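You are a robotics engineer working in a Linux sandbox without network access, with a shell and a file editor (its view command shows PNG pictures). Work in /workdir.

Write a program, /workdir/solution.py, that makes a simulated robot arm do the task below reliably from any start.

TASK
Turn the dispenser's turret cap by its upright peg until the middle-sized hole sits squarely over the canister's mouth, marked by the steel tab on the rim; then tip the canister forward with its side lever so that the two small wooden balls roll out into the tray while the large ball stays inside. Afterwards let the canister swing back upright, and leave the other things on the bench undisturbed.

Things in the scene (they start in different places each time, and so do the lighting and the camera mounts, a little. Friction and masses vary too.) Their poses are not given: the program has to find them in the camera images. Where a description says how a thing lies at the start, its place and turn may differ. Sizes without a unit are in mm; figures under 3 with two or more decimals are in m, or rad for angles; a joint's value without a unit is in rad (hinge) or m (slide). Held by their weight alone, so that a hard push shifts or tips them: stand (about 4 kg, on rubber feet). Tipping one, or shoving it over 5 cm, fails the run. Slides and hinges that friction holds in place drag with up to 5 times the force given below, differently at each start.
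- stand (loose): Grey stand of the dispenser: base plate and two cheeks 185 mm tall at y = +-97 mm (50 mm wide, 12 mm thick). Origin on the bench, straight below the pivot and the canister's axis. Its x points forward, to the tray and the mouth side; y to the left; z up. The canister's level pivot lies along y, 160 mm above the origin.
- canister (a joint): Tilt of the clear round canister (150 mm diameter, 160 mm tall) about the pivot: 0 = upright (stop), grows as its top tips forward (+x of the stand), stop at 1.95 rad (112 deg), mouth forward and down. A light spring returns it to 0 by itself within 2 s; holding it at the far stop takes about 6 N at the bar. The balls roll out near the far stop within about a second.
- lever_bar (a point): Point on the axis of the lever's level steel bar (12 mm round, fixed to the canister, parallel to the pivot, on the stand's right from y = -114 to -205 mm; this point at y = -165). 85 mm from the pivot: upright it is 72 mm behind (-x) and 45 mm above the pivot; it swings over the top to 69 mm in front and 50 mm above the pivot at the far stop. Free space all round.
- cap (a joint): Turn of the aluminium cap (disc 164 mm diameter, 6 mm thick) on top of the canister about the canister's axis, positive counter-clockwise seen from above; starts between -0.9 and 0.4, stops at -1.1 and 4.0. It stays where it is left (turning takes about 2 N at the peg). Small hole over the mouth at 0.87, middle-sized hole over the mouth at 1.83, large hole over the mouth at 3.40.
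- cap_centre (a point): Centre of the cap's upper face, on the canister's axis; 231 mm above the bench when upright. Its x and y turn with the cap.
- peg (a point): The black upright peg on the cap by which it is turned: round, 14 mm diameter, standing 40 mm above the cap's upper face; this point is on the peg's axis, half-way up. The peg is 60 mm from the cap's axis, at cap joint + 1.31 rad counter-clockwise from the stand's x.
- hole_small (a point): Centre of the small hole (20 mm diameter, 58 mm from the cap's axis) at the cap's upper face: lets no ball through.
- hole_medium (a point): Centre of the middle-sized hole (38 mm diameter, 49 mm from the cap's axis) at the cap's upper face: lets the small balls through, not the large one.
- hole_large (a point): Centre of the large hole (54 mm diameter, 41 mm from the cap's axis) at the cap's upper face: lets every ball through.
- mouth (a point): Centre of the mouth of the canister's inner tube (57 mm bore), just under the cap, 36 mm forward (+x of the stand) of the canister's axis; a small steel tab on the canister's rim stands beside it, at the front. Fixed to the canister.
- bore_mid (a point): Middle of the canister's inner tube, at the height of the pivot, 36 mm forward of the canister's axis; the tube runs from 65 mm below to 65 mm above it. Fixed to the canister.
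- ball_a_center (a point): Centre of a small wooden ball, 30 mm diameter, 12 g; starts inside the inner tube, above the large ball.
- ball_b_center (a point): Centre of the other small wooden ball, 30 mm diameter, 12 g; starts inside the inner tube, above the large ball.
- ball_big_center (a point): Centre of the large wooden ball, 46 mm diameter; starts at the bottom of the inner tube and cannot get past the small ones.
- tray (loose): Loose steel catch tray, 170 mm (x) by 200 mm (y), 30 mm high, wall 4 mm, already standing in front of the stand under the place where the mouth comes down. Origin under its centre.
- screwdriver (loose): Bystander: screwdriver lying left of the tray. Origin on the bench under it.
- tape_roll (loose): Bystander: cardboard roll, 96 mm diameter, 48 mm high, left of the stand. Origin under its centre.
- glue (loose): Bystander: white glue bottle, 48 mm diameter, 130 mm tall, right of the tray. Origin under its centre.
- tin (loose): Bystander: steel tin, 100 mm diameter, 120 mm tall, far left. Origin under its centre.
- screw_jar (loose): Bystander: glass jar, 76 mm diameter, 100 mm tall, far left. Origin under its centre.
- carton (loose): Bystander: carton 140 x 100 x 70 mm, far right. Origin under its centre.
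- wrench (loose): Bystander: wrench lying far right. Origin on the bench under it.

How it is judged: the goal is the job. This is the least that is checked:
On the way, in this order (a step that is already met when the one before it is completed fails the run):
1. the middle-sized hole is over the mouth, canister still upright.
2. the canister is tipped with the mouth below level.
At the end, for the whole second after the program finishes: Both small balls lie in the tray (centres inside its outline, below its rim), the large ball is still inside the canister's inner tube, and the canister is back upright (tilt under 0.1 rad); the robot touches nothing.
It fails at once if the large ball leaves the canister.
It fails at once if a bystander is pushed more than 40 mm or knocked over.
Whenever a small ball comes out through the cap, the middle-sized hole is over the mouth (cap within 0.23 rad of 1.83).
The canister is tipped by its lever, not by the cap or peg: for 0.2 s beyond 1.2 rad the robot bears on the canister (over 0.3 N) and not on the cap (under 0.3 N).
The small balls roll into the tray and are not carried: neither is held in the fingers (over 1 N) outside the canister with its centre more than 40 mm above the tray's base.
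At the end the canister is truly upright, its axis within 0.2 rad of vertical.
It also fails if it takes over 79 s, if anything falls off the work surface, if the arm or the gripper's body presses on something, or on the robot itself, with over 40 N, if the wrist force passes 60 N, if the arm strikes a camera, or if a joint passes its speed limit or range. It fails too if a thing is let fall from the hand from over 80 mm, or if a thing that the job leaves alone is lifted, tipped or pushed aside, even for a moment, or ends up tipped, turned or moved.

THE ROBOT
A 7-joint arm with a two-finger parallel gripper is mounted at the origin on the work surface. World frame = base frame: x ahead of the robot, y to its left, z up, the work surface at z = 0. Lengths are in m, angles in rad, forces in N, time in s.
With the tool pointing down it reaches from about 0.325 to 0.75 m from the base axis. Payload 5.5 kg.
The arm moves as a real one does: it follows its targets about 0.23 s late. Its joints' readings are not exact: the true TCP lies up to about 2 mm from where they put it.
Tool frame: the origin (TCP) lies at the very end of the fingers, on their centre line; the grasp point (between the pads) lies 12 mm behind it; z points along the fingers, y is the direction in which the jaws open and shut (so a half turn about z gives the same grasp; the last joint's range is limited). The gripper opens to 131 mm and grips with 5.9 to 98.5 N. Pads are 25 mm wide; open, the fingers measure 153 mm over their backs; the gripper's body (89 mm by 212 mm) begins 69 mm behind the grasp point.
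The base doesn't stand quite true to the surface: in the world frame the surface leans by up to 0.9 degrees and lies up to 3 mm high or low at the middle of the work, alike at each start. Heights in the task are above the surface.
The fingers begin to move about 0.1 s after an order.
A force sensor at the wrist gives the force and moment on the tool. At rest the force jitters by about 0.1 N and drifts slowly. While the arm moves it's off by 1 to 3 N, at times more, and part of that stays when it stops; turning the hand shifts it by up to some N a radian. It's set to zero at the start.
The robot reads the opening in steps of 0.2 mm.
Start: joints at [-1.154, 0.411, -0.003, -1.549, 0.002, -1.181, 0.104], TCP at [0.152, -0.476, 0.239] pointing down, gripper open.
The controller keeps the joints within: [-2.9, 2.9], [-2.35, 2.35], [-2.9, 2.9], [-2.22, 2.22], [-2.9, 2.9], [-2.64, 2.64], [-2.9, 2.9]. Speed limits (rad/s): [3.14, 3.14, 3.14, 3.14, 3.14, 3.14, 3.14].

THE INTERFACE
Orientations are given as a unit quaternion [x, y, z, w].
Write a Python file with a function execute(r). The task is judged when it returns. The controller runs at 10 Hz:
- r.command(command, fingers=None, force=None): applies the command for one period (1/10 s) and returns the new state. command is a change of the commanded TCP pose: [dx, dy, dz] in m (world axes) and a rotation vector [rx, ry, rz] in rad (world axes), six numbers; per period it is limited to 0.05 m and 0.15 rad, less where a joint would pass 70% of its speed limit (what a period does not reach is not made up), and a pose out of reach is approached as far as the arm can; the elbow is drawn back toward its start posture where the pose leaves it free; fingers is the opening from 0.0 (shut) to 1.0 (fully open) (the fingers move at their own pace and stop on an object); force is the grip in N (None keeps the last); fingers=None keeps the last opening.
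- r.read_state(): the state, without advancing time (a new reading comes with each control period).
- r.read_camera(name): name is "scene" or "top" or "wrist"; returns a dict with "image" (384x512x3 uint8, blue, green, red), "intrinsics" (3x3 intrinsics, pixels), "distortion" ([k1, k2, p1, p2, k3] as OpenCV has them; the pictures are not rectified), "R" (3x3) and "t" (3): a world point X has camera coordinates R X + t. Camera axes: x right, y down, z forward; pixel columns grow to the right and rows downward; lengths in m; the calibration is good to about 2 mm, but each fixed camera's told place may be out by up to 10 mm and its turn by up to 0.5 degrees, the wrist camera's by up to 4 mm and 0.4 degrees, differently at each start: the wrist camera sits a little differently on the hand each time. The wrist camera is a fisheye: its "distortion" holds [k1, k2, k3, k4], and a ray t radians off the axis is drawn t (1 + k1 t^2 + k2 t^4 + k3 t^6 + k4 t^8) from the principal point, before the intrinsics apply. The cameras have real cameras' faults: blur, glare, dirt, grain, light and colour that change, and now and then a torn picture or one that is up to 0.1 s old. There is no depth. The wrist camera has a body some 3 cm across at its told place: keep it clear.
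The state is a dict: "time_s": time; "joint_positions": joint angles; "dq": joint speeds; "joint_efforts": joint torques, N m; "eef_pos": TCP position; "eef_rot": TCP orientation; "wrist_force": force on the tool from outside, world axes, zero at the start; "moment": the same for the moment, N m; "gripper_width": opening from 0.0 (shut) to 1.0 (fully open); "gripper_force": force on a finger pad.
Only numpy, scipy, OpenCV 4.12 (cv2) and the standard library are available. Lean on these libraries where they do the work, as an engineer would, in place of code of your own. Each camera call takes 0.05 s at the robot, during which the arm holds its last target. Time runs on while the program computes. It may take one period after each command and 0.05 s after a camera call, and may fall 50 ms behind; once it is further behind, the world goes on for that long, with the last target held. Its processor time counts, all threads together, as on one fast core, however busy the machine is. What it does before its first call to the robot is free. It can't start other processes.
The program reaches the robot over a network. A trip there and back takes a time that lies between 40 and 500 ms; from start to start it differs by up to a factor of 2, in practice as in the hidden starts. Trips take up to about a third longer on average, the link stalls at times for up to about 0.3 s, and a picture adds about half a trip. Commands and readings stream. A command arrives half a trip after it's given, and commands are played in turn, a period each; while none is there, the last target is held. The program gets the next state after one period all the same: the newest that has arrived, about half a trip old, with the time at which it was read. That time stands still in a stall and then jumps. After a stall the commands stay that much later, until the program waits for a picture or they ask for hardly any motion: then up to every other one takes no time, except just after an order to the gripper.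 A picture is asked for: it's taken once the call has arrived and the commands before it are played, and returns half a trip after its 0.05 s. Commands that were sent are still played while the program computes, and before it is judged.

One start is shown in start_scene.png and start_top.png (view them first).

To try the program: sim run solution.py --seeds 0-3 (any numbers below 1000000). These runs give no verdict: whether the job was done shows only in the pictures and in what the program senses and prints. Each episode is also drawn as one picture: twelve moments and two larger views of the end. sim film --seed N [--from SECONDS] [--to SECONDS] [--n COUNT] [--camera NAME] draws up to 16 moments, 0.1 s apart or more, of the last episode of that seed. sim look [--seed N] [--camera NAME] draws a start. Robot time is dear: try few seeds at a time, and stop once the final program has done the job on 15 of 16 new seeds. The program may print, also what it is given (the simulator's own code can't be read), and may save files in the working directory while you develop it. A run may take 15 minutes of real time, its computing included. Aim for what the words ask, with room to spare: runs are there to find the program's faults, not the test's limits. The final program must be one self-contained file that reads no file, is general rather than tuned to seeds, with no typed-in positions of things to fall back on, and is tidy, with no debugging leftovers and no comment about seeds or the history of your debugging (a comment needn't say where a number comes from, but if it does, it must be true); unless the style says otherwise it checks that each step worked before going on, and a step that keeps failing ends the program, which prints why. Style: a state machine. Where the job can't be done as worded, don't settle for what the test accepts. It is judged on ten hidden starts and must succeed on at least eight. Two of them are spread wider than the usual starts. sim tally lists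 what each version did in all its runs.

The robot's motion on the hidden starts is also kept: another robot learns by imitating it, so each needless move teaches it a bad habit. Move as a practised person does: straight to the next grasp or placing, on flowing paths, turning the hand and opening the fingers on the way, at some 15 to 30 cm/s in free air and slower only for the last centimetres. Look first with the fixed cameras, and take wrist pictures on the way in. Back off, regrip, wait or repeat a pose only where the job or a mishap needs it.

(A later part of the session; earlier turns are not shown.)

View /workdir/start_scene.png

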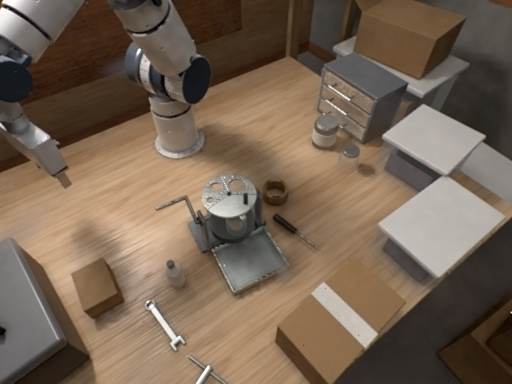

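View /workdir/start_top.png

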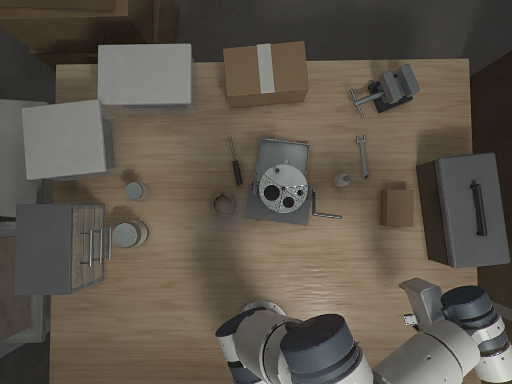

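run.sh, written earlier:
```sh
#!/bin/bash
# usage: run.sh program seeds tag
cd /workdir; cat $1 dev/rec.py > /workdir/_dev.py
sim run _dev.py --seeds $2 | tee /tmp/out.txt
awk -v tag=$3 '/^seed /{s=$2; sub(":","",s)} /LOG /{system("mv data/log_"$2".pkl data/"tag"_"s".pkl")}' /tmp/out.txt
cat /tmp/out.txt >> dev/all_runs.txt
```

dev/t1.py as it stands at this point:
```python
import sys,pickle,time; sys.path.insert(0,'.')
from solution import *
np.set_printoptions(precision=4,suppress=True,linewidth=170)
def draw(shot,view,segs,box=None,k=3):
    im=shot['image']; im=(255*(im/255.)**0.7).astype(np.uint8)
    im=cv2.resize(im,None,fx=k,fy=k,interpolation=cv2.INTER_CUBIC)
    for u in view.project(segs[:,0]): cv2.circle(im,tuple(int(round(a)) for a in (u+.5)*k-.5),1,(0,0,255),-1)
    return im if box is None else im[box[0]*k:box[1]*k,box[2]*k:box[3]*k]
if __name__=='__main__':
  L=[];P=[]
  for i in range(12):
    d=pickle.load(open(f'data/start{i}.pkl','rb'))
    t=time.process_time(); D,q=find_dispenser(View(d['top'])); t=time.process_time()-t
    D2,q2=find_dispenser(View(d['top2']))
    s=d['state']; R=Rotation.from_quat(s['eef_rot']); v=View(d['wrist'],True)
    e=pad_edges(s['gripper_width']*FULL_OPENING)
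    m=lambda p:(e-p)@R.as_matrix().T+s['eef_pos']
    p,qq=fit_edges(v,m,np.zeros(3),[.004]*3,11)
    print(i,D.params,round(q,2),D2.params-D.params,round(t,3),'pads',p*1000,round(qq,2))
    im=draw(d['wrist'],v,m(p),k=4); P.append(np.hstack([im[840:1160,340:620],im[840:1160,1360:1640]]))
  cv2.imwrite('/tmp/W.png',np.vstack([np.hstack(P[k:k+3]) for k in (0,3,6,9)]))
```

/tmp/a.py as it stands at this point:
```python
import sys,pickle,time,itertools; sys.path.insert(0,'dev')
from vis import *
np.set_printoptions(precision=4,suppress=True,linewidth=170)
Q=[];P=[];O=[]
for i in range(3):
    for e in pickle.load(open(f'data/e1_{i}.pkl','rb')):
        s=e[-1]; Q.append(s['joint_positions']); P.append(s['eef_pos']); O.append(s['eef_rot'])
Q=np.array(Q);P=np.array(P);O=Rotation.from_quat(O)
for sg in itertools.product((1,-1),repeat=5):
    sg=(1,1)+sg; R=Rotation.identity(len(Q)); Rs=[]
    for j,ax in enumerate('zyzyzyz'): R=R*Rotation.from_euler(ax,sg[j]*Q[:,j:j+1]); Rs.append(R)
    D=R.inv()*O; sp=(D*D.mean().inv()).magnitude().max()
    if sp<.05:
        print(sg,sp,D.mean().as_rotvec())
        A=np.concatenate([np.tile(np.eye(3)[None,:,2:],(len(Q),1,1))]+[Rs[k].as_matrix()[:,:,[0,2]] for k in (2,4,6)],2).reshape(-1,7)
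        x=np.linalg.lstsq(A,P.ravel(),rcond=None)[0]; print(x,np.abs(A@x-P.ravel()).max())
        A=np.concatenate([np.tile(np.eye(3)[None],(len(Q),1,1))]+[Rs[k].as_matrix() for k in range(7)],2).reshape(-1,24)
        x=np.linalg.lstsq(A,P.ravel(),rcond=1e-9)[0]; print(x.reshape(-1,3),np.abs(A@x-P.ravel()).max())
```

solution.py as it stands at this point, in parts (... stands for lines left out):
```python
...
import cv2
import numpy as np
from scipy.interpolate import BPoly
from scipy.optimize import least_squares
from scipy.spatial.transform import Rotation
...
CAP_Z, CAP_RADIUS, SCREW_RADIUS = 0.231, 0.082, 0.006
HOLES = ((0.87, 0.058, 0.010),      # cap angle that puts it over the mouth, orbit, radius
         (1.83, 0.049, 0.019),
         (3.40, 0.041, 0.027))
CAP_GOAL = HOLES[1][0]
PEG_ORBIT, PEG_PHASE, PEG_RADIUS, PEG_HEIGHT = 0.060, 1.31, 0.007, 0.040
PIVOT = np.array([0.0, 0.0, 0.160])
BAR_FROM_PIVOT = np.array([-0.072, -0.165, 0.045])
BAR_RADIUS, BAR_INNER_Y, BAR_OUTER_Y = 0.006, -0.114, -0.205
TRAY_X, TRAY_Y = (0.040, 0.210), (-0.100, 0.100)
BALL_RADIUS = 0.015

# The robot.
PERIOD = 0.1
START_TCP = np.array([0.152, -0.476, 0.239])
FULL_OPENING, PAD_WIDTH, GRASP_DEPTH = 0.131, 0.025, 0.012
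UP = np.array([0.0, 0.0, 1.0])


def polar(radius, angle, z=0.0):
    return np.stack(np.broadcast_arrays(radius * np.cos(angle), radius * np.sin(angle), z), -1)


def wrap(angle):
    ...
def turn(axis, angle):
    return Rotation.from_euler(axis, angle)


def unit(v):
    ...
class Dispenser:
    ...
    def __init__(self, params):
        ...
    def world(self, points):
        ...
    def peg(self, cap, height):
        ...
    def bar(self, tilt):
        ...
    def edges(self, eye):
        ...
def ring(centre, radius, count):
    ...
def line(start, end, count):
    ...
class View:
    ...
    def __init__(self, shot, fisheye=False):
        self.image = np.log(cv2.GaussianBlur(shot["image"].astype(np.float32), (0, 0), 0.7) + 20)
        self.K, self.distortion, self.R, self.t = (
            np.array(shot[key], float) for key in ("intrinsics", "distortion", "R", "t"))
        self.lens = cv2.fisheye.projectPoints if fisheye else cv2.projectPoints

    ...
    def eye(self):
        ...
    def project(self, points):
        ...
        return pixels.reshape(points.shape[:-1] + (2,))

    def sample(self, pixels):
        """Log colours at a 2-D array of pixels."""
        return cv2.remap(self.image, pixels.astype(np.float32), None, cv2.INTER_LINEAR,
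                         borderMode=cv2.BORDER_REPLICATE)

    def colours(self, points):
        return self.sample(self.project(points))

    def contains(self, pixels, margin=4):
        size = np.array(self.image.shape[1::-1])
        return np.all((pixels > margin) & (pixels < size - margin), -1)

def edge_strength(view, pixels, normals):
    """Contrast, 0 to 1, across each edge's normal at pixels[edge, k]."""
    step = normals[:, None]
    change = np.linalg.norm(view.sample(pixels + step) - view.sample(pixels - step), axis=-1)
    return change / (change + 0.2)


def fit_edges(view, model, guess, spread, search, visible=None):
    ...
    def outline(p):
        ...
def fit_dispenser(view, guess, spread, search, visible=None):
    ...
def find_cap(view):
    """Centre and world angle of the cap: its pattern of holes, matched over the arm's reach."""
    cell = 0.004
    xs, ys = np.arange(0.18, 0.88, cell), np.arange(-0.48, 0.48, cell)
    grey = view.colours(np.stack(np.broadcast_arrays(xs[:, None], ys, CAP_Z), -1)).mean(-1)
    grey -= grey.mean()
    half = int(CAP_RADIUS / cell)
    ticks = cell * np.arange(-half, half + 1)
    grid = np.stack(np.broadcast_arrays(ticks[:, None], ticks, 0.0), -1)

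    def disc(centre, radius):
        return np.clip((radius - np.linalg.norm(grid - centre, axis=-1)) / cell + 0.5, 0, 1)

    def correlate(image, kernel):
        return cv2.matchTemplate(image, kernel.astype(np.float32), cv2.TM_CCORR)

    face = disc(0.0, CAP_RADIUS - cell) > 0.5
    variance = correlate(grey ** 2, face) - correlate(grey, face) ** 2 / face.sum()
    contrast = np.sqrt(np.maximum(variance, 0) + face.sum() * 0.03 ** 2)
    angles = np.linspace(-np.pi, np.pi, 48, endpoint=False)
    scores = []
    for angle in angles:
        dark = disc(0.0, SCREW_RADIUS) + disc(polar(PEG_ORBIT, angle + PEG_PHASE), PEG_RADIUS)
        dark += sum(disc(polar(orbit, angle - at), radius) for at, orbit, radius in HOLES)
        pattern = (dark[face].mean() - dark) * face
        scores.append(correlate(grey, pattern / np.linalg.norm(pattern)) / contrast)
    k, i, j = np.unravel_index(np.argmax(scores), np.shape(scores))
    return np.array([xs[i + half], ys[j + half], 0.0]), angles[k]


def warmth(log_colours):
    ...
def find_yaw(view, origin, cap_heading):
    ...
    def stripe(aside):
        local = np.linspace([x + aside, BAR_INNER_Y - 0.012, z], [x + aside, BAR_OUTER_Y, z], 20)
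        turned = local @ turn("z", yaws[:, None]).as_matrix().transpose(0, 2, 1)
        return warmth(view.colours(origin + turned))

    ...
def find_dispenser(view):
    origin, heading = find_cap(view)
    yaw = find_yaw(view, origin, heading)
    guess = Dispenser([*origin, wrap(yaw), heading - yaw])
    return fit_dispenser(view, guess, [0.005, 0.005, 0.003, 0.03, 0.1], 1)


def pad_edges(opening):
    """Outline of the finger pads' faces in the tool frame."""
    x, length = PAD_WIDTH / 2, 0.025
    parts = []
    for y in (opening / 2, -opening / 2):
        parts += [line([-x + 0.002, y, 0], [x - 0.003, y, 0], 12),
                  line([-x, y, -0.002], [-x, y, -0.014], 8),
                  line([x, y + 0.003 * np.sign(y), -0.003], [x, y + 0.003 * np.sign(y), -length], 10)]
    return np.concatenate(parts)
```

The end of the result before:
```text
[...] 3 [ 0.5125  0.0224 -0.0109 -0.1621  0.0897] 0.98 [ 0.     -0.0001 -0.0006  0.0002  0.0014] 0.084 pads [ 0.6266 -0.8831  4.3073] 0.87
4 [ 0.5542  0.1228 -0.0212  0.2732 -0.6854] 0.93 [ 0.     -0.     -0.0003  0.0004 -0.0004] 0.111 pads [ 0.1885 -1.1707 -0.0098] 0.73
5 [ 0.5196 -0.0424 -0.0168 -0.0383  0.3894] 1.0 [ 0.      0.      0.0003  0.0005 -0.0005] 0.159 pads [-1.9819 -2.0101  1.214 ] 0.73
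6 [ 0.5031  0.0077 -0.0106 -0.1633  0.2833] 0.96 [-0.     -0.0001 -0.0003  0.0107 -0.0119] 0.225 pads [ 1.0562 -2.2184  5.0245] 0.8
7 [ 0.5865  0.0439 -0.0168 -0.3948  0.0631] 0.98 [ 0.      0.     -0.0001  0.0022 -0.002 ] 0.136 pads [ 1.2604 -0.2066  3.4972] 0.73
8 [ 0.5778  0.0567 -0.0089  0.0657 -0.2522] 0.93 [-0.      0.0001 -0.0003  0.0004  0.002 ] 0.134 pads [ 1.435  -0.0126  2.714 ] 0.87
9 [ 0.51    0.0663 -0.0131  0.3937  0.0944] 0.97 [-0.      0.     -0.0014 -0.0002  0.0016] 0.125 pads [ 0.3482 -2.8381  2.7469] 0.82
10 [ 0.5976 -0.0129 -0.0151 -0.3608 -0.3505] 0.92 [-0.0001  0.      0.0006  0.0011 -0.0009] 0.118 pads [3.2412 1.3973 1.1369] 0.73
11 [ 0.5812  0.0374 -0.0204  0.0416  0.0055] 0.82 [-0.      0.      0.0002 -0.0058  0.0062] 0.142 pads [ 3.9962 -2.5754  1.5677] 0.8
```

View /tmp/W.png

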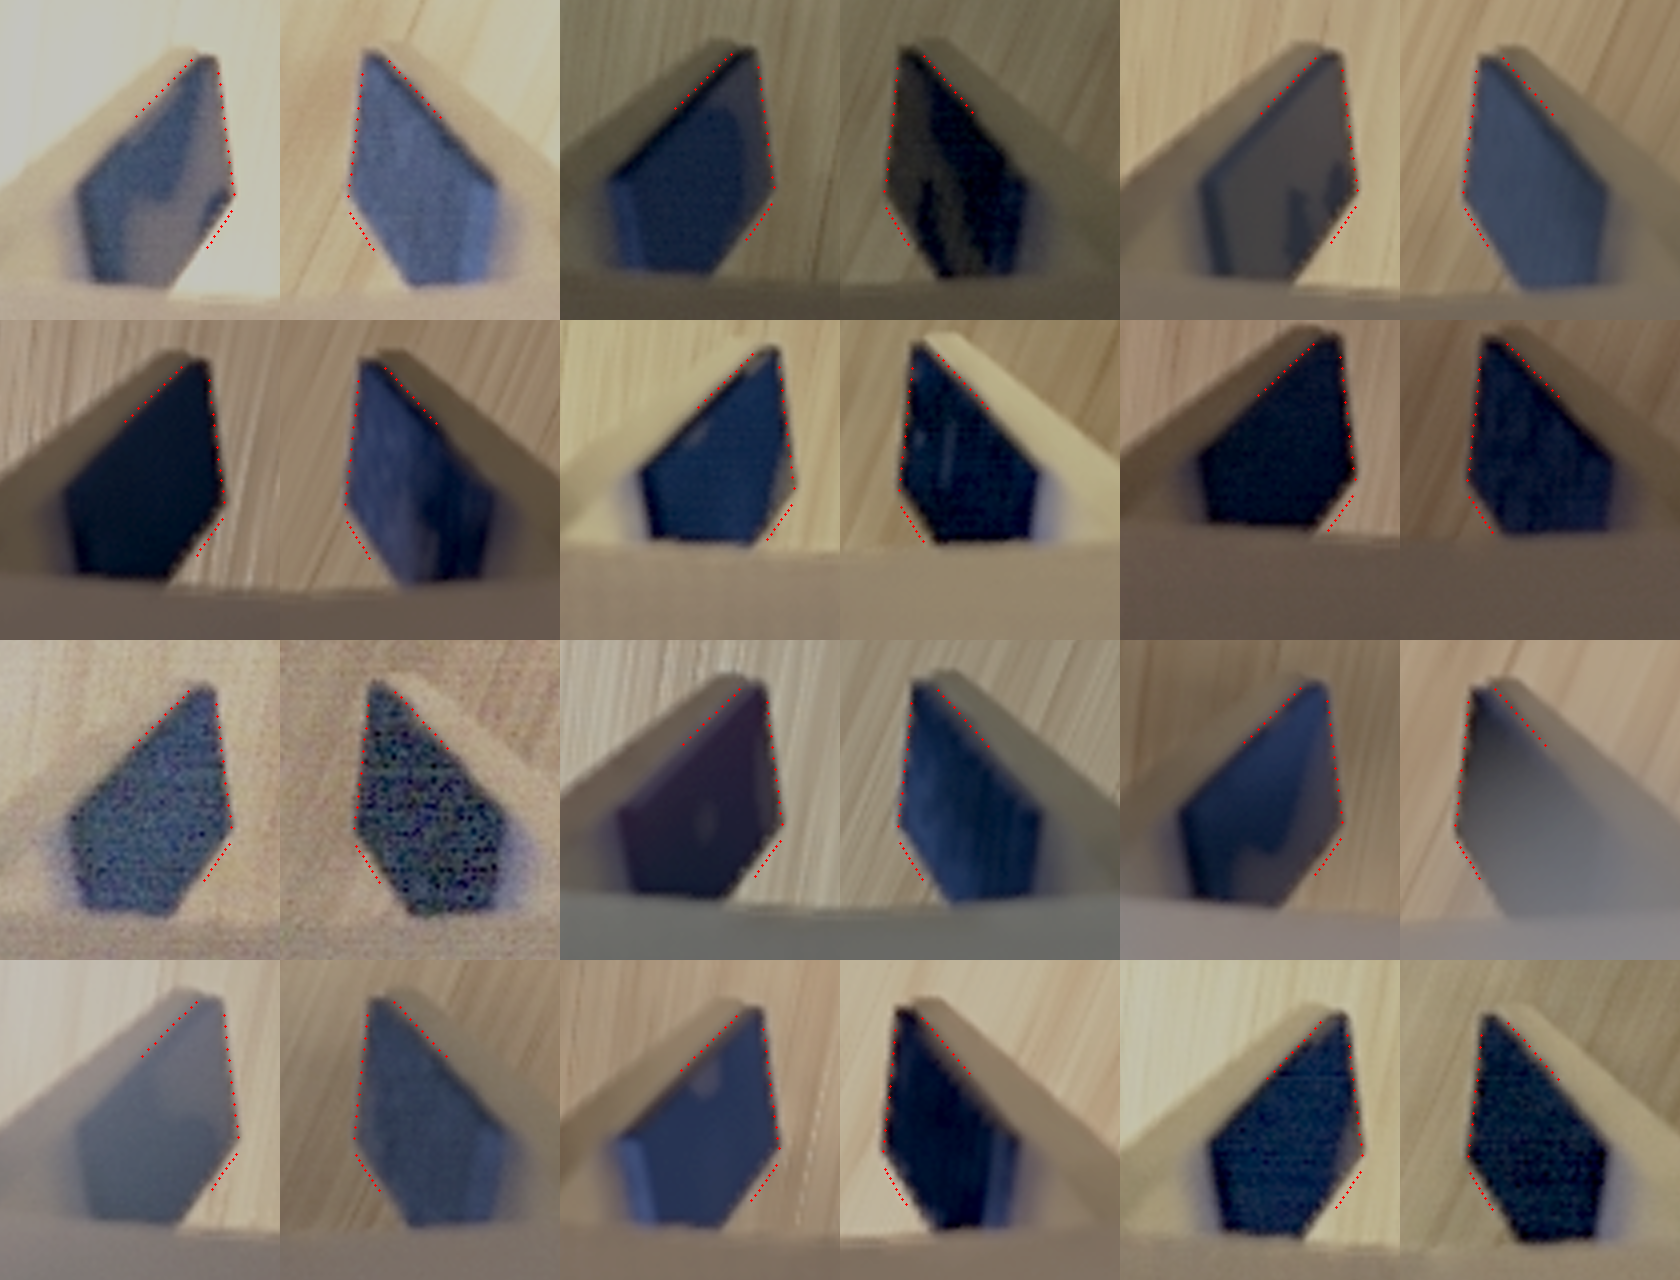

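```bash
cd /workdir; python3 - <<'E'
s=open('solution.py').read()
s=s.replace('self.image = np.log(cv2.GaussianBlur(shot["image"].astype(np.float32), (0, 0), 0.7) + 20)','self.image = cv2.GaussianBlur(shot["image"].astype(np.float32), (0, 0), 0.7)')
s=s.replace('"""Log colours at a 2-D array of pixels."""','"""Colours at a 2-D array of pixels."""')
s=s.replace('''    def colours(self, points):
        return self.sample(self.project(points))''','''    def log_colours(self, points):
        return np.log(self.sample(self.project(points)) + 20)''').replace('view.colours(','view.log_colours(')
s=s.replace('''    step = normals[:, None]
    change = np.linalg.norm(view.sample(pixels + step) - view.sample(pixels - step), axis=-1)
''','''    ahead, behind = view.sample(pixels + normals[:, None]), view.sample(pixels - normals[:, None])
    change = np.linalg.norm(ahead - behind, axis=-1) / (ahead.mean((1, 2))[:, None] + 20)
''')
open('solution.py','w').write(s)
E
cat > dev/t2.py <<'E'
from t1 import *
def pe(op,x,th):
    parts=[]
    for y in (op/2,-op/2):
        parts += [line([-.009, y, 0], [.009, y, 0], 12), line([-x, y, -0.002], [-x, y, -0.016], 10),
                  line([x, y + th * np.sign(y), -0.003], [x, y + th * np.sign(y), -.025], 10)]
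    return np.concatenate(parts)
A=[]
for i in range(12):
    d=pickle.load(open(f'data/start{i}.pkl','rb'))
    s=d['state']; R=Rotation.from_quat(s['eef_rot']); v=View(d['wrist'],True)
    m=lambda p:(pe(s['gripper_width']*FULL_OPENING,p[3],.002)-p[:3])@R.as_matrix().T+s['eef_pos']
    p,qq=fit_edges(v,m,np.array([0,0,0,.012]),[.004]*3+[.002],11)
    D,q=find_dispenser(View(d['top']))
    print(i,p*1000,round(qq,2),D.params,q); A.append(p*1000)
print(np.mean(A,0),np.std(A,0))
for i in range(3):
    L=pickle.load(open(f'data/e1_{i}.pkl','rb'))
    D,q=find_dispenser(View(L[0][2])); print('top',D.params); D.params[2]=0
    W=[e for e in L if e[0]=='cam' and e[1]=='wrist']; rows=[]
    for k in range(1,7):
        v=View(W[k][2],True); s=W[k][3]; R=Rotation.from_quat(s['eef_rot'])
        v.t=v.t-v.R@R.apply(A[i][:3]/1000)
        t=time.process_time()
        E,q=fit_dispenser(v,D,[.01,.01,.004,.01,.03],26,lambda P:v.project(P)[:,1]<225)
        print(k,E.params,round(E.yaw+E.cap,4),round(q,2),round(time.process_time()-t,3))
        if k%2==0: rows.append(draw(W[k][2],v,E.edges(v.eye),(0,260,140,470),2))
    cv2.imwrite(f'/tmp/r{i}.png',np.hstack(rows))
cv2.imwrite('/tmp/W.png',np.vstack([cv2.imread(f'/tmp/r{i}.png') for i in range(3)]))
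E
python3 dev/t2.py
```

View /tmp/W.png

```text
0 [ 1.5812 -2.1504  3.0899 11.8885] 1.0 [ 0.5726  0.0484 -0.0052  0.3148  0.3731] 1.0
1 [ 1.1444  1.5797  2.1834 12.086 ] 1.0 [ 0.4714  0.089  -0.0189  0.1543 -0.2448] 0.9944444444444445
2 [ 2.3367 -1.751   0.8159 12.1484] 1.0 [ 0.538   0.0027 -0.0032 -0.1275 -0.4483] 0.95
3 [-0.5879 -1.0784  3.319  12.0033] 1.0 [ 0.5126  0.0225 -0.0097 -0.1614  0.0917] 0.9666666666666667
4 [-1.2079 -1.2267 -1.3421 12.0145] 1.0 [ 0.5544  0.123  -0.0222  0.2711 -0.6864] 0.9277777777777778
5 [-3.3471 -2.046   0.1635 11.9492] 1.0 [ 0.5196 -0.0424 -0.0173 -0.0376  0.3847] 1.0
6 [-0.112  -2.2328  4.4416 12.103 ] 1.0 [ 0.5032  0.0076 -0.0127 -0.1541  0.2713] 0.9666666666666667
7 [-0.0312 -0.3024  2.6857 11.8162] 1.0 [ 0.5869  0.0441 -0.0172 -0.3928  0.0578] 0.9944444444444445
8 [ 0.6265  0.2016  2.2824 12.2181] 1.0 [ 0.5779  0.0566 -0.0096  0.0645 -0.25  ] 0.9555555555555556
9 [-0.6674 -2.8629  2.4328 12.0684] 1.0 [ 0.5099  0.0664 -0.0137  0.3943  0.0916] 0.9833333333333333
10 [ 1.8341  1.4131 -0.1295 11.8891] 1.0 [ 0.5974 -0.0127 -0.0147 -0.3678 -0.3418] 0.9444444444444444
11 [ 2.6637 -2.4796  0.3699 11.9814] 1.0 [ 0.581   0.0374 -0.019   0.0329  0.0158] 0.9444444444444444
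[ 0.3528 -1.078   1.6927 12.0138] [1.6354 1.4304 1.6244 0.1124]
top [ 0.5726  0.0484 -0.0052  0.3148  0.3731]
1 [ 0.5696  0.0501 -0.0053  0.3147  0.393 ] 0.7077 0.79 0.029
2 [ 0.5692  0.0494 -0.0045  0.3157  0.3908] 0.7064 0.8 0.016
3 [ 0.5676  0.0494 -0.0047  0.3273  0.3772] 0.7045 0.79 0.029
4 [ 0.5679  0.0493 -0.0045  0.327   0.3761] 0.7031 0.78 0.027
5 [ 0.5669  0.048  -0.0044  0.3328  0.3559] 0.6887 0.76 0.032
6 [ 0.5681  0.0486 -0.0056  0.3243  0.3786] 0.7028 0.83 0.021
top [ 0.4714  0.089  -0.0189  0.1543 -0.2448]
1 [ 0.4775  0.0801 -0.0055  0.1543 -0.2359] -0.0816 0.97 0.024
2 [ 0.4771  0.0794 -0.005   0.1544 -0.2371] -0.0826 0.99 0.024
3 [ 0.4758  0.08   -0.0049  0.1546 -0.2361] -0.0815 0.98 0.031
4 [ 0.4758  0.08   -0.0045  0.1557 -0.2373] -0.0817 0.98 0.031
5 [ 0.4757  0.0795 -0.0059  0.1568 -0.2407] -0.0839 0.96 0.025
6 [ 0.4763  0.08   -0.0043  0.1535 -0.2454] -0.0919 0.99 0.024
top [ 0.538   0.0027 -0.0032 -0.1275 -0.4483]
1 [ 0.5319  0.0029 -0.0055 -0.1275 -0.444 ] -0.5714 0.96 0.021
2 [ 0.5313  0.002  -0.0038 -0.1277 -0.4462] -0.5739 0.97 0.021
3 [ 0.531   0.0015 -0.0039 -0.1177 -0.4586] -0.5764 0.94 0.023
4 [ 0.5311  0.0014 -0.0039 -0.1173 -0.4595] -0.5768 0.97 0.022
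5 [ 0.5317  0.0016 -0.0038 -0.1136 -0.4612] -0.5748 0.93 0.018
6 [ 0.5323  0.0018 -0.0029 -0.1137 -0.4669] -0.5806 0.99 0.017
```

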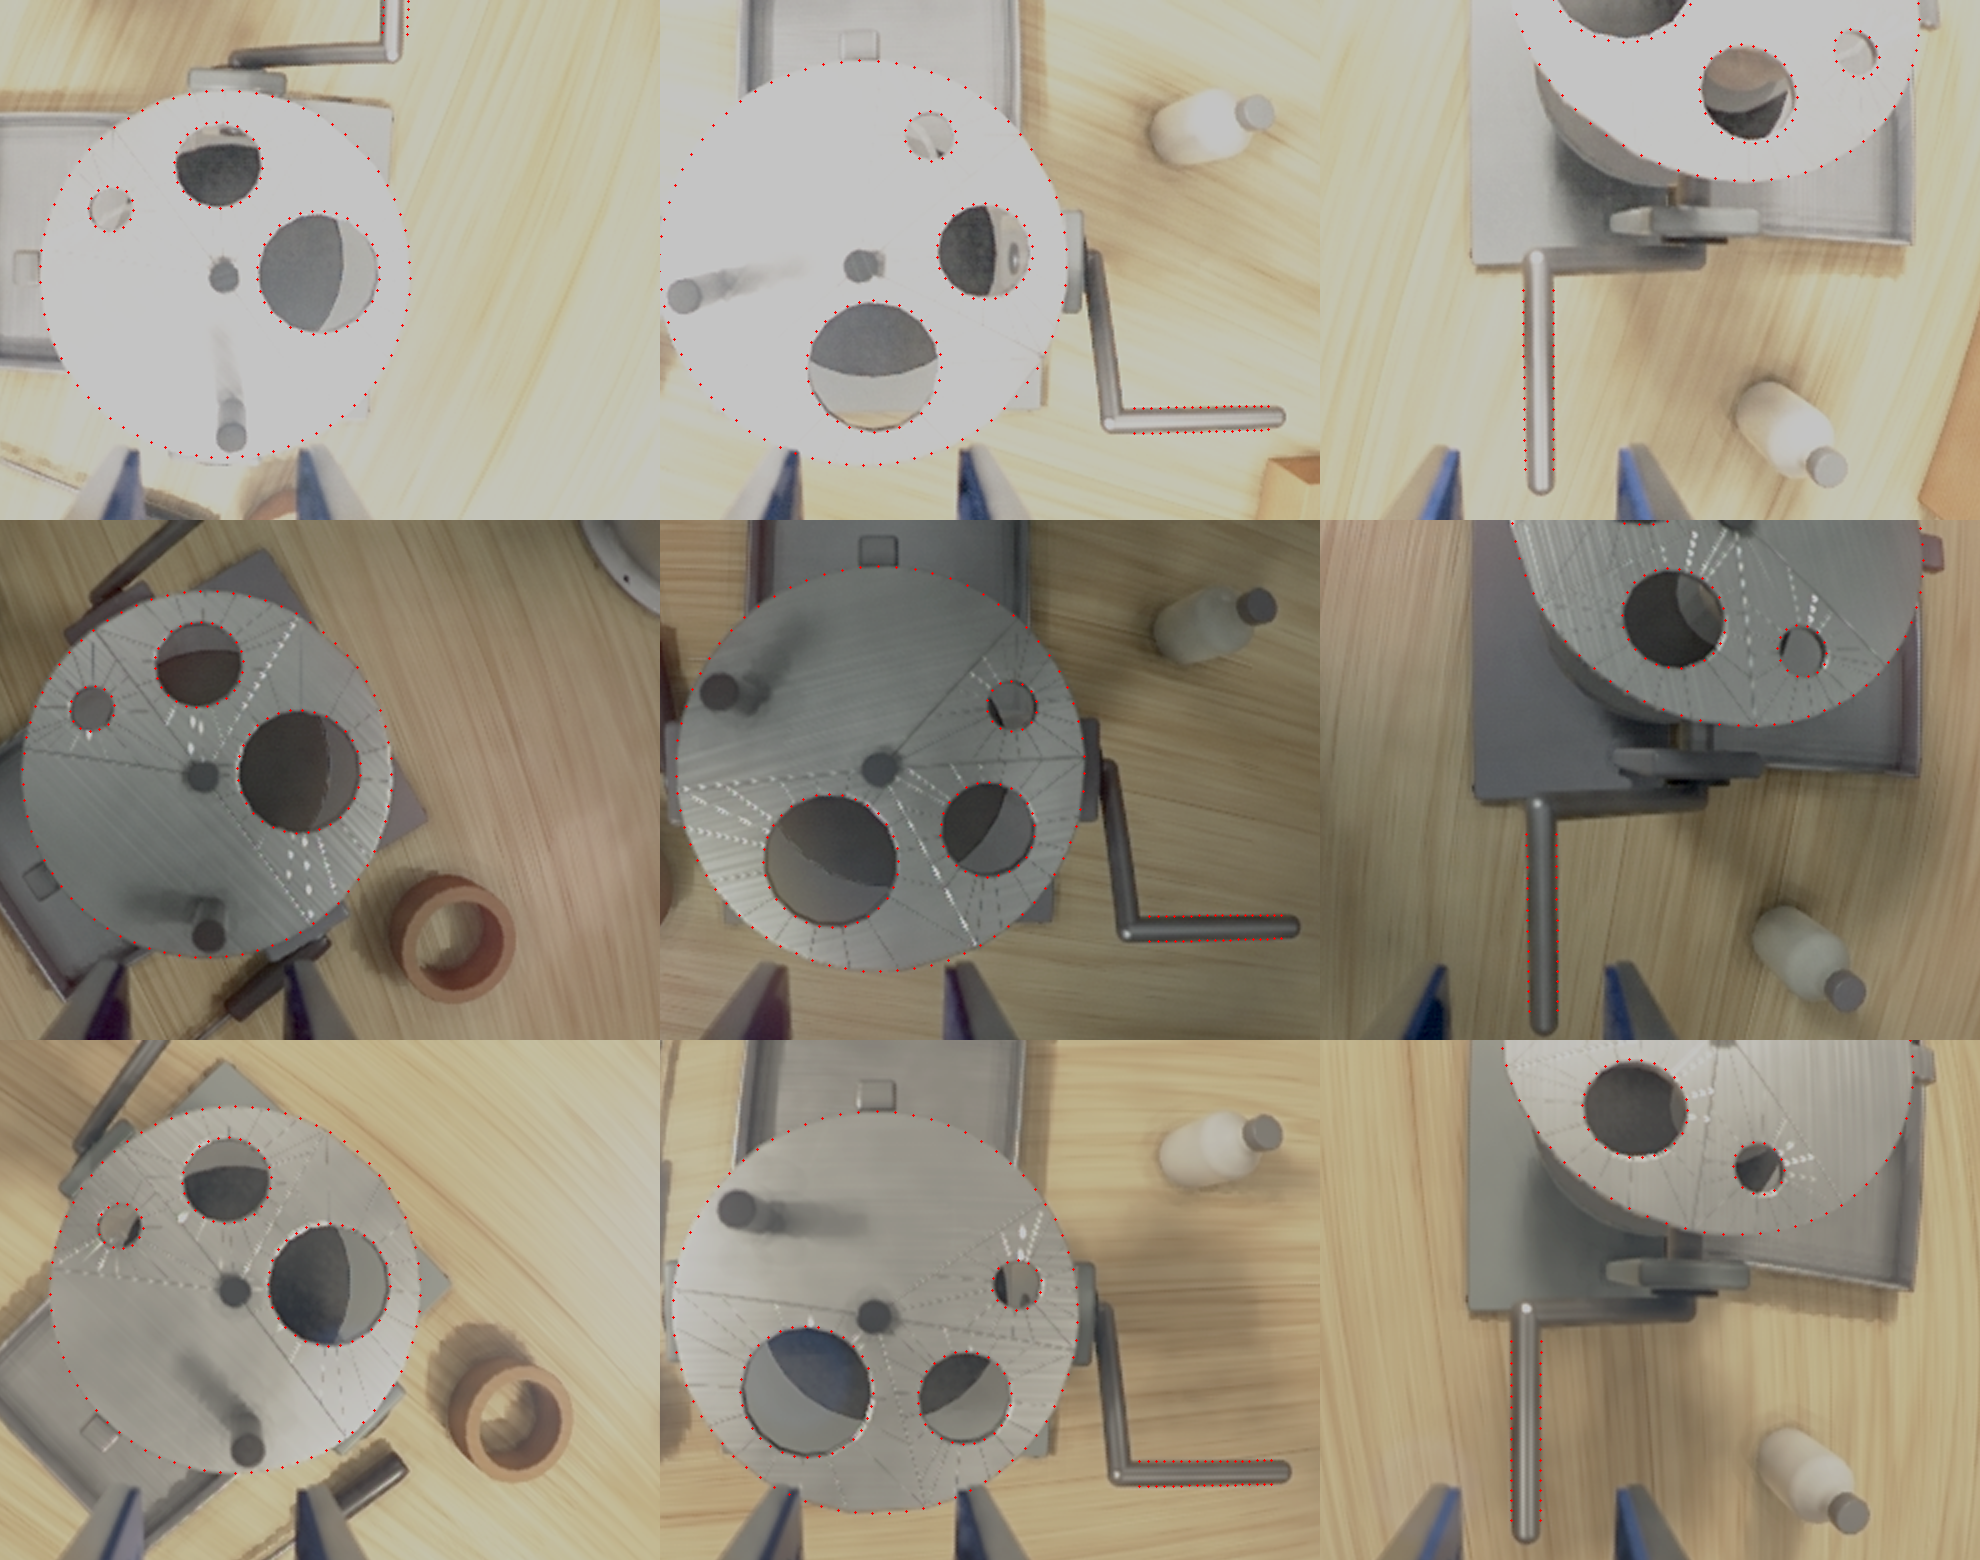

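```bash
cd /workdir; python3 - <<'E'
s=open('solution.py').read()
s=s[:s.index('def pad_edges')]
s=s.replace('''FULL_OPENING, PAD_WIDTH, GRASP_DEPTH = 0.131, 0.025, 0.012
UP = np.array([0.0, 0.0, 1.0])
''','''FULL_OPENING = 0.131
HAND_LENGTH = 0.384                 # from the wrist's centre to the TCP
WRIST_REACH = (0.31, 0.70)          # comfortable distances of the wrist from the base axis
MAX_HAND_TWIST = 2.4                # hand yaw away from the arm's bearing that the last joint allows
UP = np.array([0.0, 0.0, 1.0])

# How the job is done.
FREE_SPEED, NEAR_SPEED, SPIN_SPEED = 0.28, 0.12, 1.2
READY_OPENING = 0.045
PEG_GRIP, BAR_GRIP = 12.0, 12.0
PEG_HOLD_HEIGHT = 0.014             # fingertips above the cap
BAR_HOLD_DEPTH = 0.015              # fingertips past the bar's axis
HOVER = 0.070                       # the wrist picture is taken this far short of a grasp
POUR_TILT = 1.90
CAP_TOLERANCE = 0.03
GOOD_FIT = 0.55
TRIES = 3
''')
s+='''def pad_edges(opening):
    """Outline of the two finger pads as the wrist camera sees them, in the tool frame."""
    parts = []
    for side in (1, -1):
        face, back = side * opening / 2, side * (opening / 2 + 0.002)
        parts += [line([-0.009, face, -0.001], [0.009, face, -0.001], 12),
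                  line([-0.012, face, -0.003], [-0.012, face, -0.017], 10),
                  line([0.012, back, -0.004], [0.012, back, -0.026], 10)]
    return np.concatenate(parts)


def find_mount_error(view, state):
    """How far the wrist camera sits from its told place, in the tool frame."""
    pads, rot = pad_edges(state["gripper_width"] * FULL_OPENING), Rotation.from_quat(state["eef_rot"])
    return fit_edges(view, lambda error: (pads - error) @ rot.as_matrix().T + state["eef_pos"],
                     np.zeros(3), [0.004] * 3, 11)


# ---------------------------------------------------------------- motion

def pointing_down(yaw):
    """Tool orientation with the wrist camera on the side given by `yaw`."""
    return turn("z", yaw) * turn("x", np.pi)


class Arm:
    """Streams smooth paths to the controller and keeps track of the commanded pose."""

    def __init__(self, robot):
        self.robot = robot
        self.state = robot.read_state()
        self.pos = START_TCP.copy()
        self.rot = pointing_down(self.measured_rot.as_euler("ZYX")[0])

    @property
    def measured_rot(self):
        return Rotation.from_quat(self.state["eef_rot"])

    @property
    def opening(self):
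        return self.state["gripper_width"] * FULL_OPENING

    def step(self, pos, rot, opening=None, force=None):
        change = np.r_[pos - self.pos, (rot * self.rot.inv()).as_rotvec()]
        fingers = None if opening is None else opening / FULL_OPENING
        self.state = self.robot.command(change, fingers=fingers, force=force)
        self.pos, self.rot = pos, rot

    def hold(self, seconds, opening=None, force=None):
        for _ in range(round(seconds / PERIOD)):
            self.step(self.pos, self.rot, opening, force)

    def follow(self, path, speed, opening=None, ramps=(0.3, 0.5)):
        """Run along path(s), s from 0 to 1, easing in and out over `ramps` seconds."""
        s = np.linspace(0, 1, 101)
        pos, rot = path(s)
        pace = np.maximum(np.linalg.norm(np.diff(pos, axis=0), axis=1) / speed,
                          (rot[1:] * rot[:-1].inv()).magnitude() / SPIN_SPEED)
        progress = np.r_[0, np.cumsum(pace + 1e-9)]
        count = int(np.ceil((progress[-1] + sum(ramps) / 2) / PERIOD))
        t = (np.arange(count) + 0.5) * PERIOD
        rate = np.minimum(1, np.minimum(t / ramps[0], t[::-1] / ramps[1]))
        pos, rot = path(np.interp(np.cumsum(rate) / rate.sum() * progress[-1], progress, s))
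        for k in range(count):
            self.step(pos[k], rot[k], opening)

    def glide(self, via, end, end_rot, speed, opening=None, turning=(0.0, 0.8)):
        """A Bezier curve through free air; the hand turns over the `turning` part of it."""
        curve = BPoly(np.array([self.pos, *via, end])[:, None], [0, 1])
        start_rot, spin = self.rot, (end_rot * self.rot.inv()).as_rotvec()

        def path(s):
            u = np.interp(s, turning, [0, 1])[:, None]
            return curve(s), Rotation.from_rotvec(u * u * (3 - 2 * u) * spin) * start_rot

        self.follow(path, speed, opening)

    def grip(self, force, diameter):
        """Shut the fingers; tell whether they stopped on something of this diameter."""
        self.hold(0.3, 0.0, force)
        for _ in range(15):
            before = self.opening
            self.hold(PERIOD)
            if self.opening < diameter + 0.004 and before - self.opening < 0.002:
                break
        return self.holds(diameter)

    def holds(self, diameter):
        return abs(self.opening - diameter) < 0.004

    def release(self):
        self.hold(0.2, READY_OPENING)


# ---------------------------------------------------------------- the job

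class Stuck(Exception):
    """A step keeps failing."""


class Job:
    """The state machine.  Each state is a method that returns the next one, or None."""

    def __init__(self, robot):
        self.robot = robot
        self.arm = Arm(robot)
        self.dispenser = None
        self.mount_error = np.zeros(3)
        self.failures = {}

    def run(self):
        state = self.survey
        try:
            while state:
                print(state.__name__, round(self.arm.state["time_s"],1), None if self.dispenser is None else self.dispenser.params.round(4), self.arm.opening, (self.arm.state["eef_pos"]-self.arm.pos).round(4)) #DBG
                state = state()
        except Stuck as reason:
            print(f"Stopped in {state.__name__}: {reason}.")

    def retry(self, state, reason):
        self.failures[reason] = self.failures.get(reason, 0) + 1
        if self.failures[reason] >= TRIES:
            raise Stuck(reason)
        print(f"Trying again: {reason}.")
        return state

    def wrist_fit(self, spread, search):
        """Refine the dispenser's pose from a wrist picture; tell whether the fit was good."""
        view = View(self.robot.read_camera("wrist"), fisheye=True)
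        tcp, rot = self.arm.state["eef_pos"], self.arm.measured_rot
        view.t = view.t - view.R @ rot.apply(self.mount_error)
        gripper_row = view.project(tcp + rot.apply([-0.010, 0.0, 0.0]))[1]
        found, quality = fit_dispenser(view, self.dispenser, spread, search,
                                       lambda points: view.project(points)[:, 1] < gripper_row)
        print('   fit', found.params.round(4), round(quality,2)) #DBG
        if quality > GOOD_FIT:
            self.dispenser = found
        return quality > GOOD_FIT

    def peg_pose(self, cap):
        """The hand on the peg: jaws along the peg's path, camera over the cap."""
        stand = self.dispenser
        bearing = np.arctan2(stand.origin[1], stand.origin[0])
        twist = np.maximum(wrap(stand.yaw - bearing) + cap + PEG_PHASE - np.pi, -MAX_HAND_TWIST)
        return stand.peg(cap, PEG_HOLD_HEIGHT), pointing_down((bearing + twist)[..., None])

    def bar_pose(self, tilt):
        """The hand on the bar, leaning with the lever as far as the arm's reach allows."""
        stand = self.dispenser

        def lean_at(end_tilt, wanted):
            leans = np.linspace(-0.45, 0.45, 91)
            forward = stand.rot.apply([1.0, 0.0, 0.0])
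            wrists = stand.bar(end_tilt) + HAND_LENGTH * np.sin(leans)[:, None] * forward
            reach = np.linalg.norm(wrists[:, :2], axis=1)
            strain = np.abs(reach - np.clip(reach, *WRIST_REACH))
            return leans[np.argmin(100 * strain + np.abs(leans - wanted))]

        lean = np.interp(tilt, [0, POUR_TILT], [lean_at(0.0, -0.3), lean_at(POUR_TILT, 0.25)])
        rot = stand.rot * turn("y", lean[..., None]) * pointing_down(np.pi / 2)
        return stand.bar(np.asarray(tilt)[..., None]) + rot.apply(BAR_HOLD_DEPTH * UP), rot

    def sweep(self, pose_at, start, end, speed):
        """Carry a held peg or bar along its arc, blending in from where the hand is."""
        offset = self.arm.pos - pose_at(start)[0]

        def path(s):
            pos, rot = pose_at(start + s * (end - start))
            return pos + (1 - s[:, None]) * offset, rot

        self.arm.follow(path, speed, ramps=(0.4, 0.5))

    # The states, in the order of the job.

    def survey(self):
        found, quality = find_dispenser(View(self.robot.read_camera("top")))
        if quality < GOOD_FIT:
            return self.retry(self.survey, "the top camera does not show the dispenser")
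        self.dispenser = Dispenser([*found.origin[:2], 0.0, found.yaw, found.cap])
        self.robot.read_camera("scene") #DBG
        return self.calibrate_wrist

    def calibrate_wrist(self):
        view = View(self.robot.read_camera("wrist"), fisheye=True)
        self.mount_error, quality = find_mount_error(view, self.robot.read_state())
        if quality < GOOD_FIT:
            return self.retry(self.calibrate_wrist, "the wrist camera does not show the pads")
        return self.reach_for_peg

    def reach_for_peg(self):
        pos, rot = self.peg_pose(self.dispenser.cap)
        hover = pos + HOVER * UP
        rise = self.arm.pos + [0.25, 0.25, 1.2] * (hover - self.arm.pos)
        self.arm.glide([rise, hover + 0.03 * UP], hover, rot, FREE_SPEED, READY_OPENING)
        return self.sight_peg

    def sight_peg(self):
        if not self.wrist_fit([0.01, 0.01, 0.003, 0.01, 0.03], 30):
            return self.retry(self.sight_peg, "the wrist camera does not show the cap")
        return self.grasp_peg

    def grasp_peg(self):
        pos, rot = self.peg_pose(self.dispenser.cap)
        self.arm.glide([pos + 0.055 * UP, pos + 0.03 * UP], pos, rot, NEAR_SPEED)
        if self.arm.grip(PEG_GRIP, 2 * PEG_RADIUS):
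            return self.turn_cap
        self.back_off(HOVER)
        return self.retry(self.sight_peg, "the fingers missed the peg")

    def turn_cap(self):
        stand = self.dispenser
        self.sweep(self.peg_pose, stand.cap, CAP_GOAL, NEAR_SPEED)
        self.dispenser = Dispenser([*stand.origin, stand.yaw, CAP_GOAL])
        self.arm.hold(0.2)
        return self.check_cap

    def check_cap(self):
        if not self.wrist_fit([0.004, 0.004, 0.003, 0.02, 0.1], 10):
            return self.retry(self.check_cap, "the turned cap cannot be made out")
        return self.reach_for_bar

    def reach_for_bar(self):
        pos, rot = self.bar_pose(0.0)
        hover = pos - rot.apply(HOVER * UP)
        self.arm.release()
        above = self.arm.pos + 0.07 * UP
        self.arm.glide([above, above, hover - rot.apply(0.05 * UP)], hover, rot, FREE_SPEED,
                       turning=(0.15, 0.9))
        return self.sight_bar

    def sight_bar(self):
        if not self.wrist_fit([0.004, 0.004, 0.002, 0.02, 0.03], 10):
            return self.retry(self.sight_bar, "the wrist camera does not show the lever")
        return self.grasp_bar

    def grasp_bar(self):
        pos, rot = self.bar_pose(0.0)
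        self.arm.glide([pos - rot.apply(0.04 * UP)], pos, rot, NEAR_SPEED)
        if self.arm.grip(BAR_GRIP, 2 * BAR_RADIUS):
            return self.pour
        self.back_off(HOVER)
        return self.retry(self.sight_bar, "the fingers missed the bar")

    def pour(self):
        self.sweep(self.bar_pose, 0.0, POUR_TILT, 0.10)
        self.arm.hold(1.2)
        for n in ("scene","top","wrist"): self.robot.read_camera(n) #DBG
        return self.swing_back

    def swing_back(self):
        self.sweep(self.bar_pose, POUR_TILT, 0.02, NEAR_SPEED)
        self.back_off(HOVER)
        for n in ("scene","top","wrist"): self.robot.read_camera(n) #DBG

    def back_off(self, distance):
        self.arm.release()
        self.arm.glide([], self.arm.pos - self.arm.rot.apply(distance * UP), self.arm.rot, 0.2)


def execute(r):
    Job(r).run()
'''
open('solution.py','w').write(s)
E
cat > dev/fake.py <<'E'
import sys; sys.path.insert(0,'.')
from solution import *
import pickle
d=pickle.load(open('data/start1.pkl','rb'))
class R:
    t=0
    def read_state(s): return d['state']
    def read_camera(s,n): return d[n]
    def command(s,c,fingers=None,force=None):
        s.t+=.1; assert np.shape(c)==(6,) and np.linalg.norm(c[:3])<.05 and np.linalg.norm(c[3:])<.15,c
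        return dict(d['state'],time_s=s.t)
Job.wrist_fit=lambda *a:True; Arm.holds=lambda *a:True
execute(R())
E
python3 dev/fake.py && dev/run.sh solution.py 1-2 v1
```

```text
survey 0.0 None 0.13092805491990847 [-0.0007  0.004  -0.0063]
calibrate_wrist 0.0 [ 0.4714  0.089   0.      0.1543 -0.2448] 0.13092805491990847 [-0.0007  0.004  -0.0063]
reach_for_peg 0.0 [ 0.4714  0.089   0.      0.1543 -0.2448] 0.13092805491990847 [-0.0007  0.004  -0.0063]
sight_peg 3.0 [ 0.4714  0.089   0.      0.1543 -0.2448] 0.13092805491990847 [-0.3407 -0.6173 -0.0823]
grasp_peg 3.0 [ 0.4714  0.089   0.      0.1543 -0.2448] 0.13092805491990847 [-0.3407 -0.6173 -0.0823]
turn_cap 5.8 [ 0.4714  0.089   0.      0.1543 -0.2448] 0.13092805491990847 [-0.3407 -0.6173 -0.0123]
check_cap 8.2 [0.4714 0.089  0.     0.1543 1.83  ] 0.13092805491990847 [-0.2608 -0.5519 -0.0123]
reach_for_bar 8.2 [0.4714 0.089  0.     0.1543 1.83  ] 0.13092805491990847 [-0.2608 -0.5519 -0.0123]
Traceback (most recent call last):
  File "/workdir/dev/fake.py", line 13, in <module>
    execute(R())
    ~~~~~~~^^^^^
  File "/workdir/solution.py", line 512, in execute
    Job(r).run()
    ~~~~~~~~~~^^
  File "/workdir/solution.py", line 367, in run
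    state = state()
  File "/workdir/solution.py", line 478, in reach_for_bar
    self.arm.glide([above, above, hover - rot.apply(0.05 * UP)], hover, rot, FREE_SPEED,
    ~~~~~~~~~~~~~~^^^^^^^^^^^^^^^^^^^^^^^^^^^^^^^^^^^^^^^^^^^^^^^^^^^^^^^^^^^^^^^^^^^^^^
  File "/workdir/solution.py", line 320, in glide
    curve = BPoly(np.array([self.pos, *via, end])[:, None], [0, 1])
                  ~~~~~~~~^^^^^^^^^^^^^^^^^^^^^^^
ValueError: setting an array element with a sequence. The requested array has an inhomogeneous shape after 1 dimensions. The detected shape was (5,) + inhomogeneous part.
```

```bash
cd /workdir; python3 - <<'E'
s=open('solution.py').read()
s=s.replace('return Rotation.from_euler(axis, angle)','return Rotation.from_rotvec(np.multiply.outer(angle, np.eye(3)["xyz".index(axis)]))')
s=s.replace('yaws[:, None]','yaws').replace('(bearing + twist)[..., None]','bearing + twist').replace('lean[..., None]','lean').replace('np.asarray(tilt)[..., None]','tilt')
open('solution.py','w').write(s)
E
python3 dev/fake.py | tail -3 && dev/run.sh solution.py 1-2 v1
```

```text
grasp_bar 10.4 [0.4714 0.089  0.     0.1543 1.83  ] 0.13092805491990847 [-0.2582 -0.3844 -0.0249]
pour 13.2 [0.4714 0.089  0.     0.1543 1.83  ] 0.13092805491990847 [-0.2786 -0.3876  0.042 ]
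swing_back 16.4 [0.4714 0.089  0.     0.1543 1.83  ] 0.13092805491990847 [-0.4068 -0.4075  0.0336]
seed 1: ran (20.16 s, 0.11 s of it while the program computed)
  peaks (forces smoothed over 0.04 s; joint_speed as a share of its limit): {'wrist_N': 25.87, 'joint_speed': 0.62}
  printed:
    survey 0.0 None 0.13092805491990847 [-0.0007  0.004  -0.0063]
    calibrate_wrist 0.0 [ 0.4714  0.089   0.      0.1543 -0.2448] 0.13092805491990847 [-0.0007  0.004  -0.0063]
    reach_for_peg 0.0 [ 0.4714  0.089   0.      0.1543 -0.2448] 0.13092805491990847 [-0.0007  0.004  -0.0063]
    sight_peg 3.5 [ 0.4714  0.089   0.      0.1543 -0.2448] 0.044983661327231125 [-0.018  -0.0306  0.0106]
       fit [ 0.4775  0.0803 -0.0049  0.1545 -0.2322] 0.95
    grasp_peg 3.5 [ 0.4775  0.0803 -0.0049  0.1545 -0.2322] 0.044983661327231125 [-0.018  -0.0306  0.0106]
    turn_cap 5.3 [ 0.4775  0.0803 -0.0049  0.1545 -0.2322] 0.012617368421052632 [-0.     -0.0005 -0.0001]
    check_cap 7.7 [ 0.4775  0.0803 -0.0049  0.1545  1.83  ] 0.012617368421052632 [-0.0012  0.0058 -0.001 ]
       fit [ 0.4761  0.0793 -0.003   0.1555  1.7617] 0.93
    reach_for_bar 7.7 [ 0.4761  0.0793 -0.003   0.1555  1.7617] 0.012617368421052632 [-0.0012  0.0058 -0.001 ]
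    sight_bar 10.1 [ 0.4761  0.0793 -0.003   0.1555  1.7617] 0.044983661327231125 [-0.0021  0.0168  0.0213]
       fit [ 0.4766  0.0794 -0.0059  0.1639  1.7962] 0.92
    grasp_bar 10.1 [ 0.4766  0.0794 -0.0059  0.1639  1.7962] 0.044983661327231125 [-0.0021  0.0168  0.0213]
    pour 11.9 [ 0.4766  0.0794 -0.0059  0.1639  1.7962] 0.011703066361556066 [ 0.0005 -0.0004  0.0003]
    swing_back 15.1 [ 0.4766  0.0794 -0.0059  0.1639  1.7962] 0.010788764302059498 [ 0.0023 -0.0004 -0.0032]
    LOG 3bc413
seed 2: ran (20.59 s, 0.1 s of it while the program computed)
  peaks (forces smoothed over 0.04 s; joint_speed as a share of its limit): {'wrist_N': 22.21, 'joint_speed': 0.56}
  printed:
    survey 0.0 None 0.13092805491990847 [-0.0007  0.004  -0.0063]
    calibrate_wrist 0.0 [ 0.538   0.0027  0.     -0.1275 -0.4483] 0.13092805491990847 [-0.0007  0.004  -0.0063]
    reach_for_peg 0.0 [ 0.538   0.0027  0.     -0.1275 -0.4483] 0.13092805491990847 [-0.0007  0.004  -0.0063]
    sight_peg 3.5 [ 0.538   0.0027  0.     -0.1275 -0.4483] 0.044983661327231125 [-0.0188 -0.0211  0.0091]
       fit [ 0.5319  0.0028 -0.0043 -0.1274 -0.4421] 0.95
    grasp_peg 3.5 [ 0.5319  0.0028 -0.0043 -0.1274 -0.4421] 0.044983661327231125 [-0.0188 -0.0211  0.0091]
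    turn_cap 5.3 [ 0.5319  0.0028 -0.0043 -0.1274 -0.4421] 0.012617368421052632 [ 0.0003 -0.0005 -0.0001]
    check_cap 7.9 [ 0.5319  0.0028 -0.0043 -0.1274  1.83  ] 0.012617368421052632 [ 0.0014  0.0081 -0.0011]
       fit [ 5.3120e-01  1.3000e-03 -2.4000e-03 -1.1640e-01  1.7445e+00] 0.96
    reach_for_bar 7.9 [ 5.3120e-01  1.3000e-03 -2.4000e-03 -1.1640e-01  1.7445e+00] 0.012617368421052632 [ 0.0014  0.0081 -0.0011]
    sight_bar 10.4 [ 5.3120e-01  1.3000e-03 -2.4000e-03 -1.1640e-01  1.7445e+00] 0.044983661327231125 [0.0049 0.0288 0.0292]
       fit [ 5.3270e-01  1.2000e-03 -4.5000e-03 -1.1710e-01  1.7792e+00] 0.85
    grasp_bar 10.4 [ 5.3270e-01  1.2000e-03 -4.5000e-03 -1.1710e-01  1.7792e+00] 0.044983661327231125 [0.0049 0.0288 0.0292]
    pour 12.2 [ 5.3270e-01  1.2000e-03 -4.5000e-03 -1.1710e-01  1.7792e+00] 0.011703066361556066 [ 0.001  -0.0005  0.0004]
    swing_back 15.4 [ 5.3270e-01  1.2000e-03 -4.5000e-03 -1.1710e-01  1.7792e+00] 0.010788764302059498 [ 0.0003 -0.0003 -0.003 ]
    LOG 11da12
seed 1 drawn, picture: /workdir/pics/film_17_1.png
seed 2 drawn, picture: /workdir/pics/film_17_2.png
2 run
```

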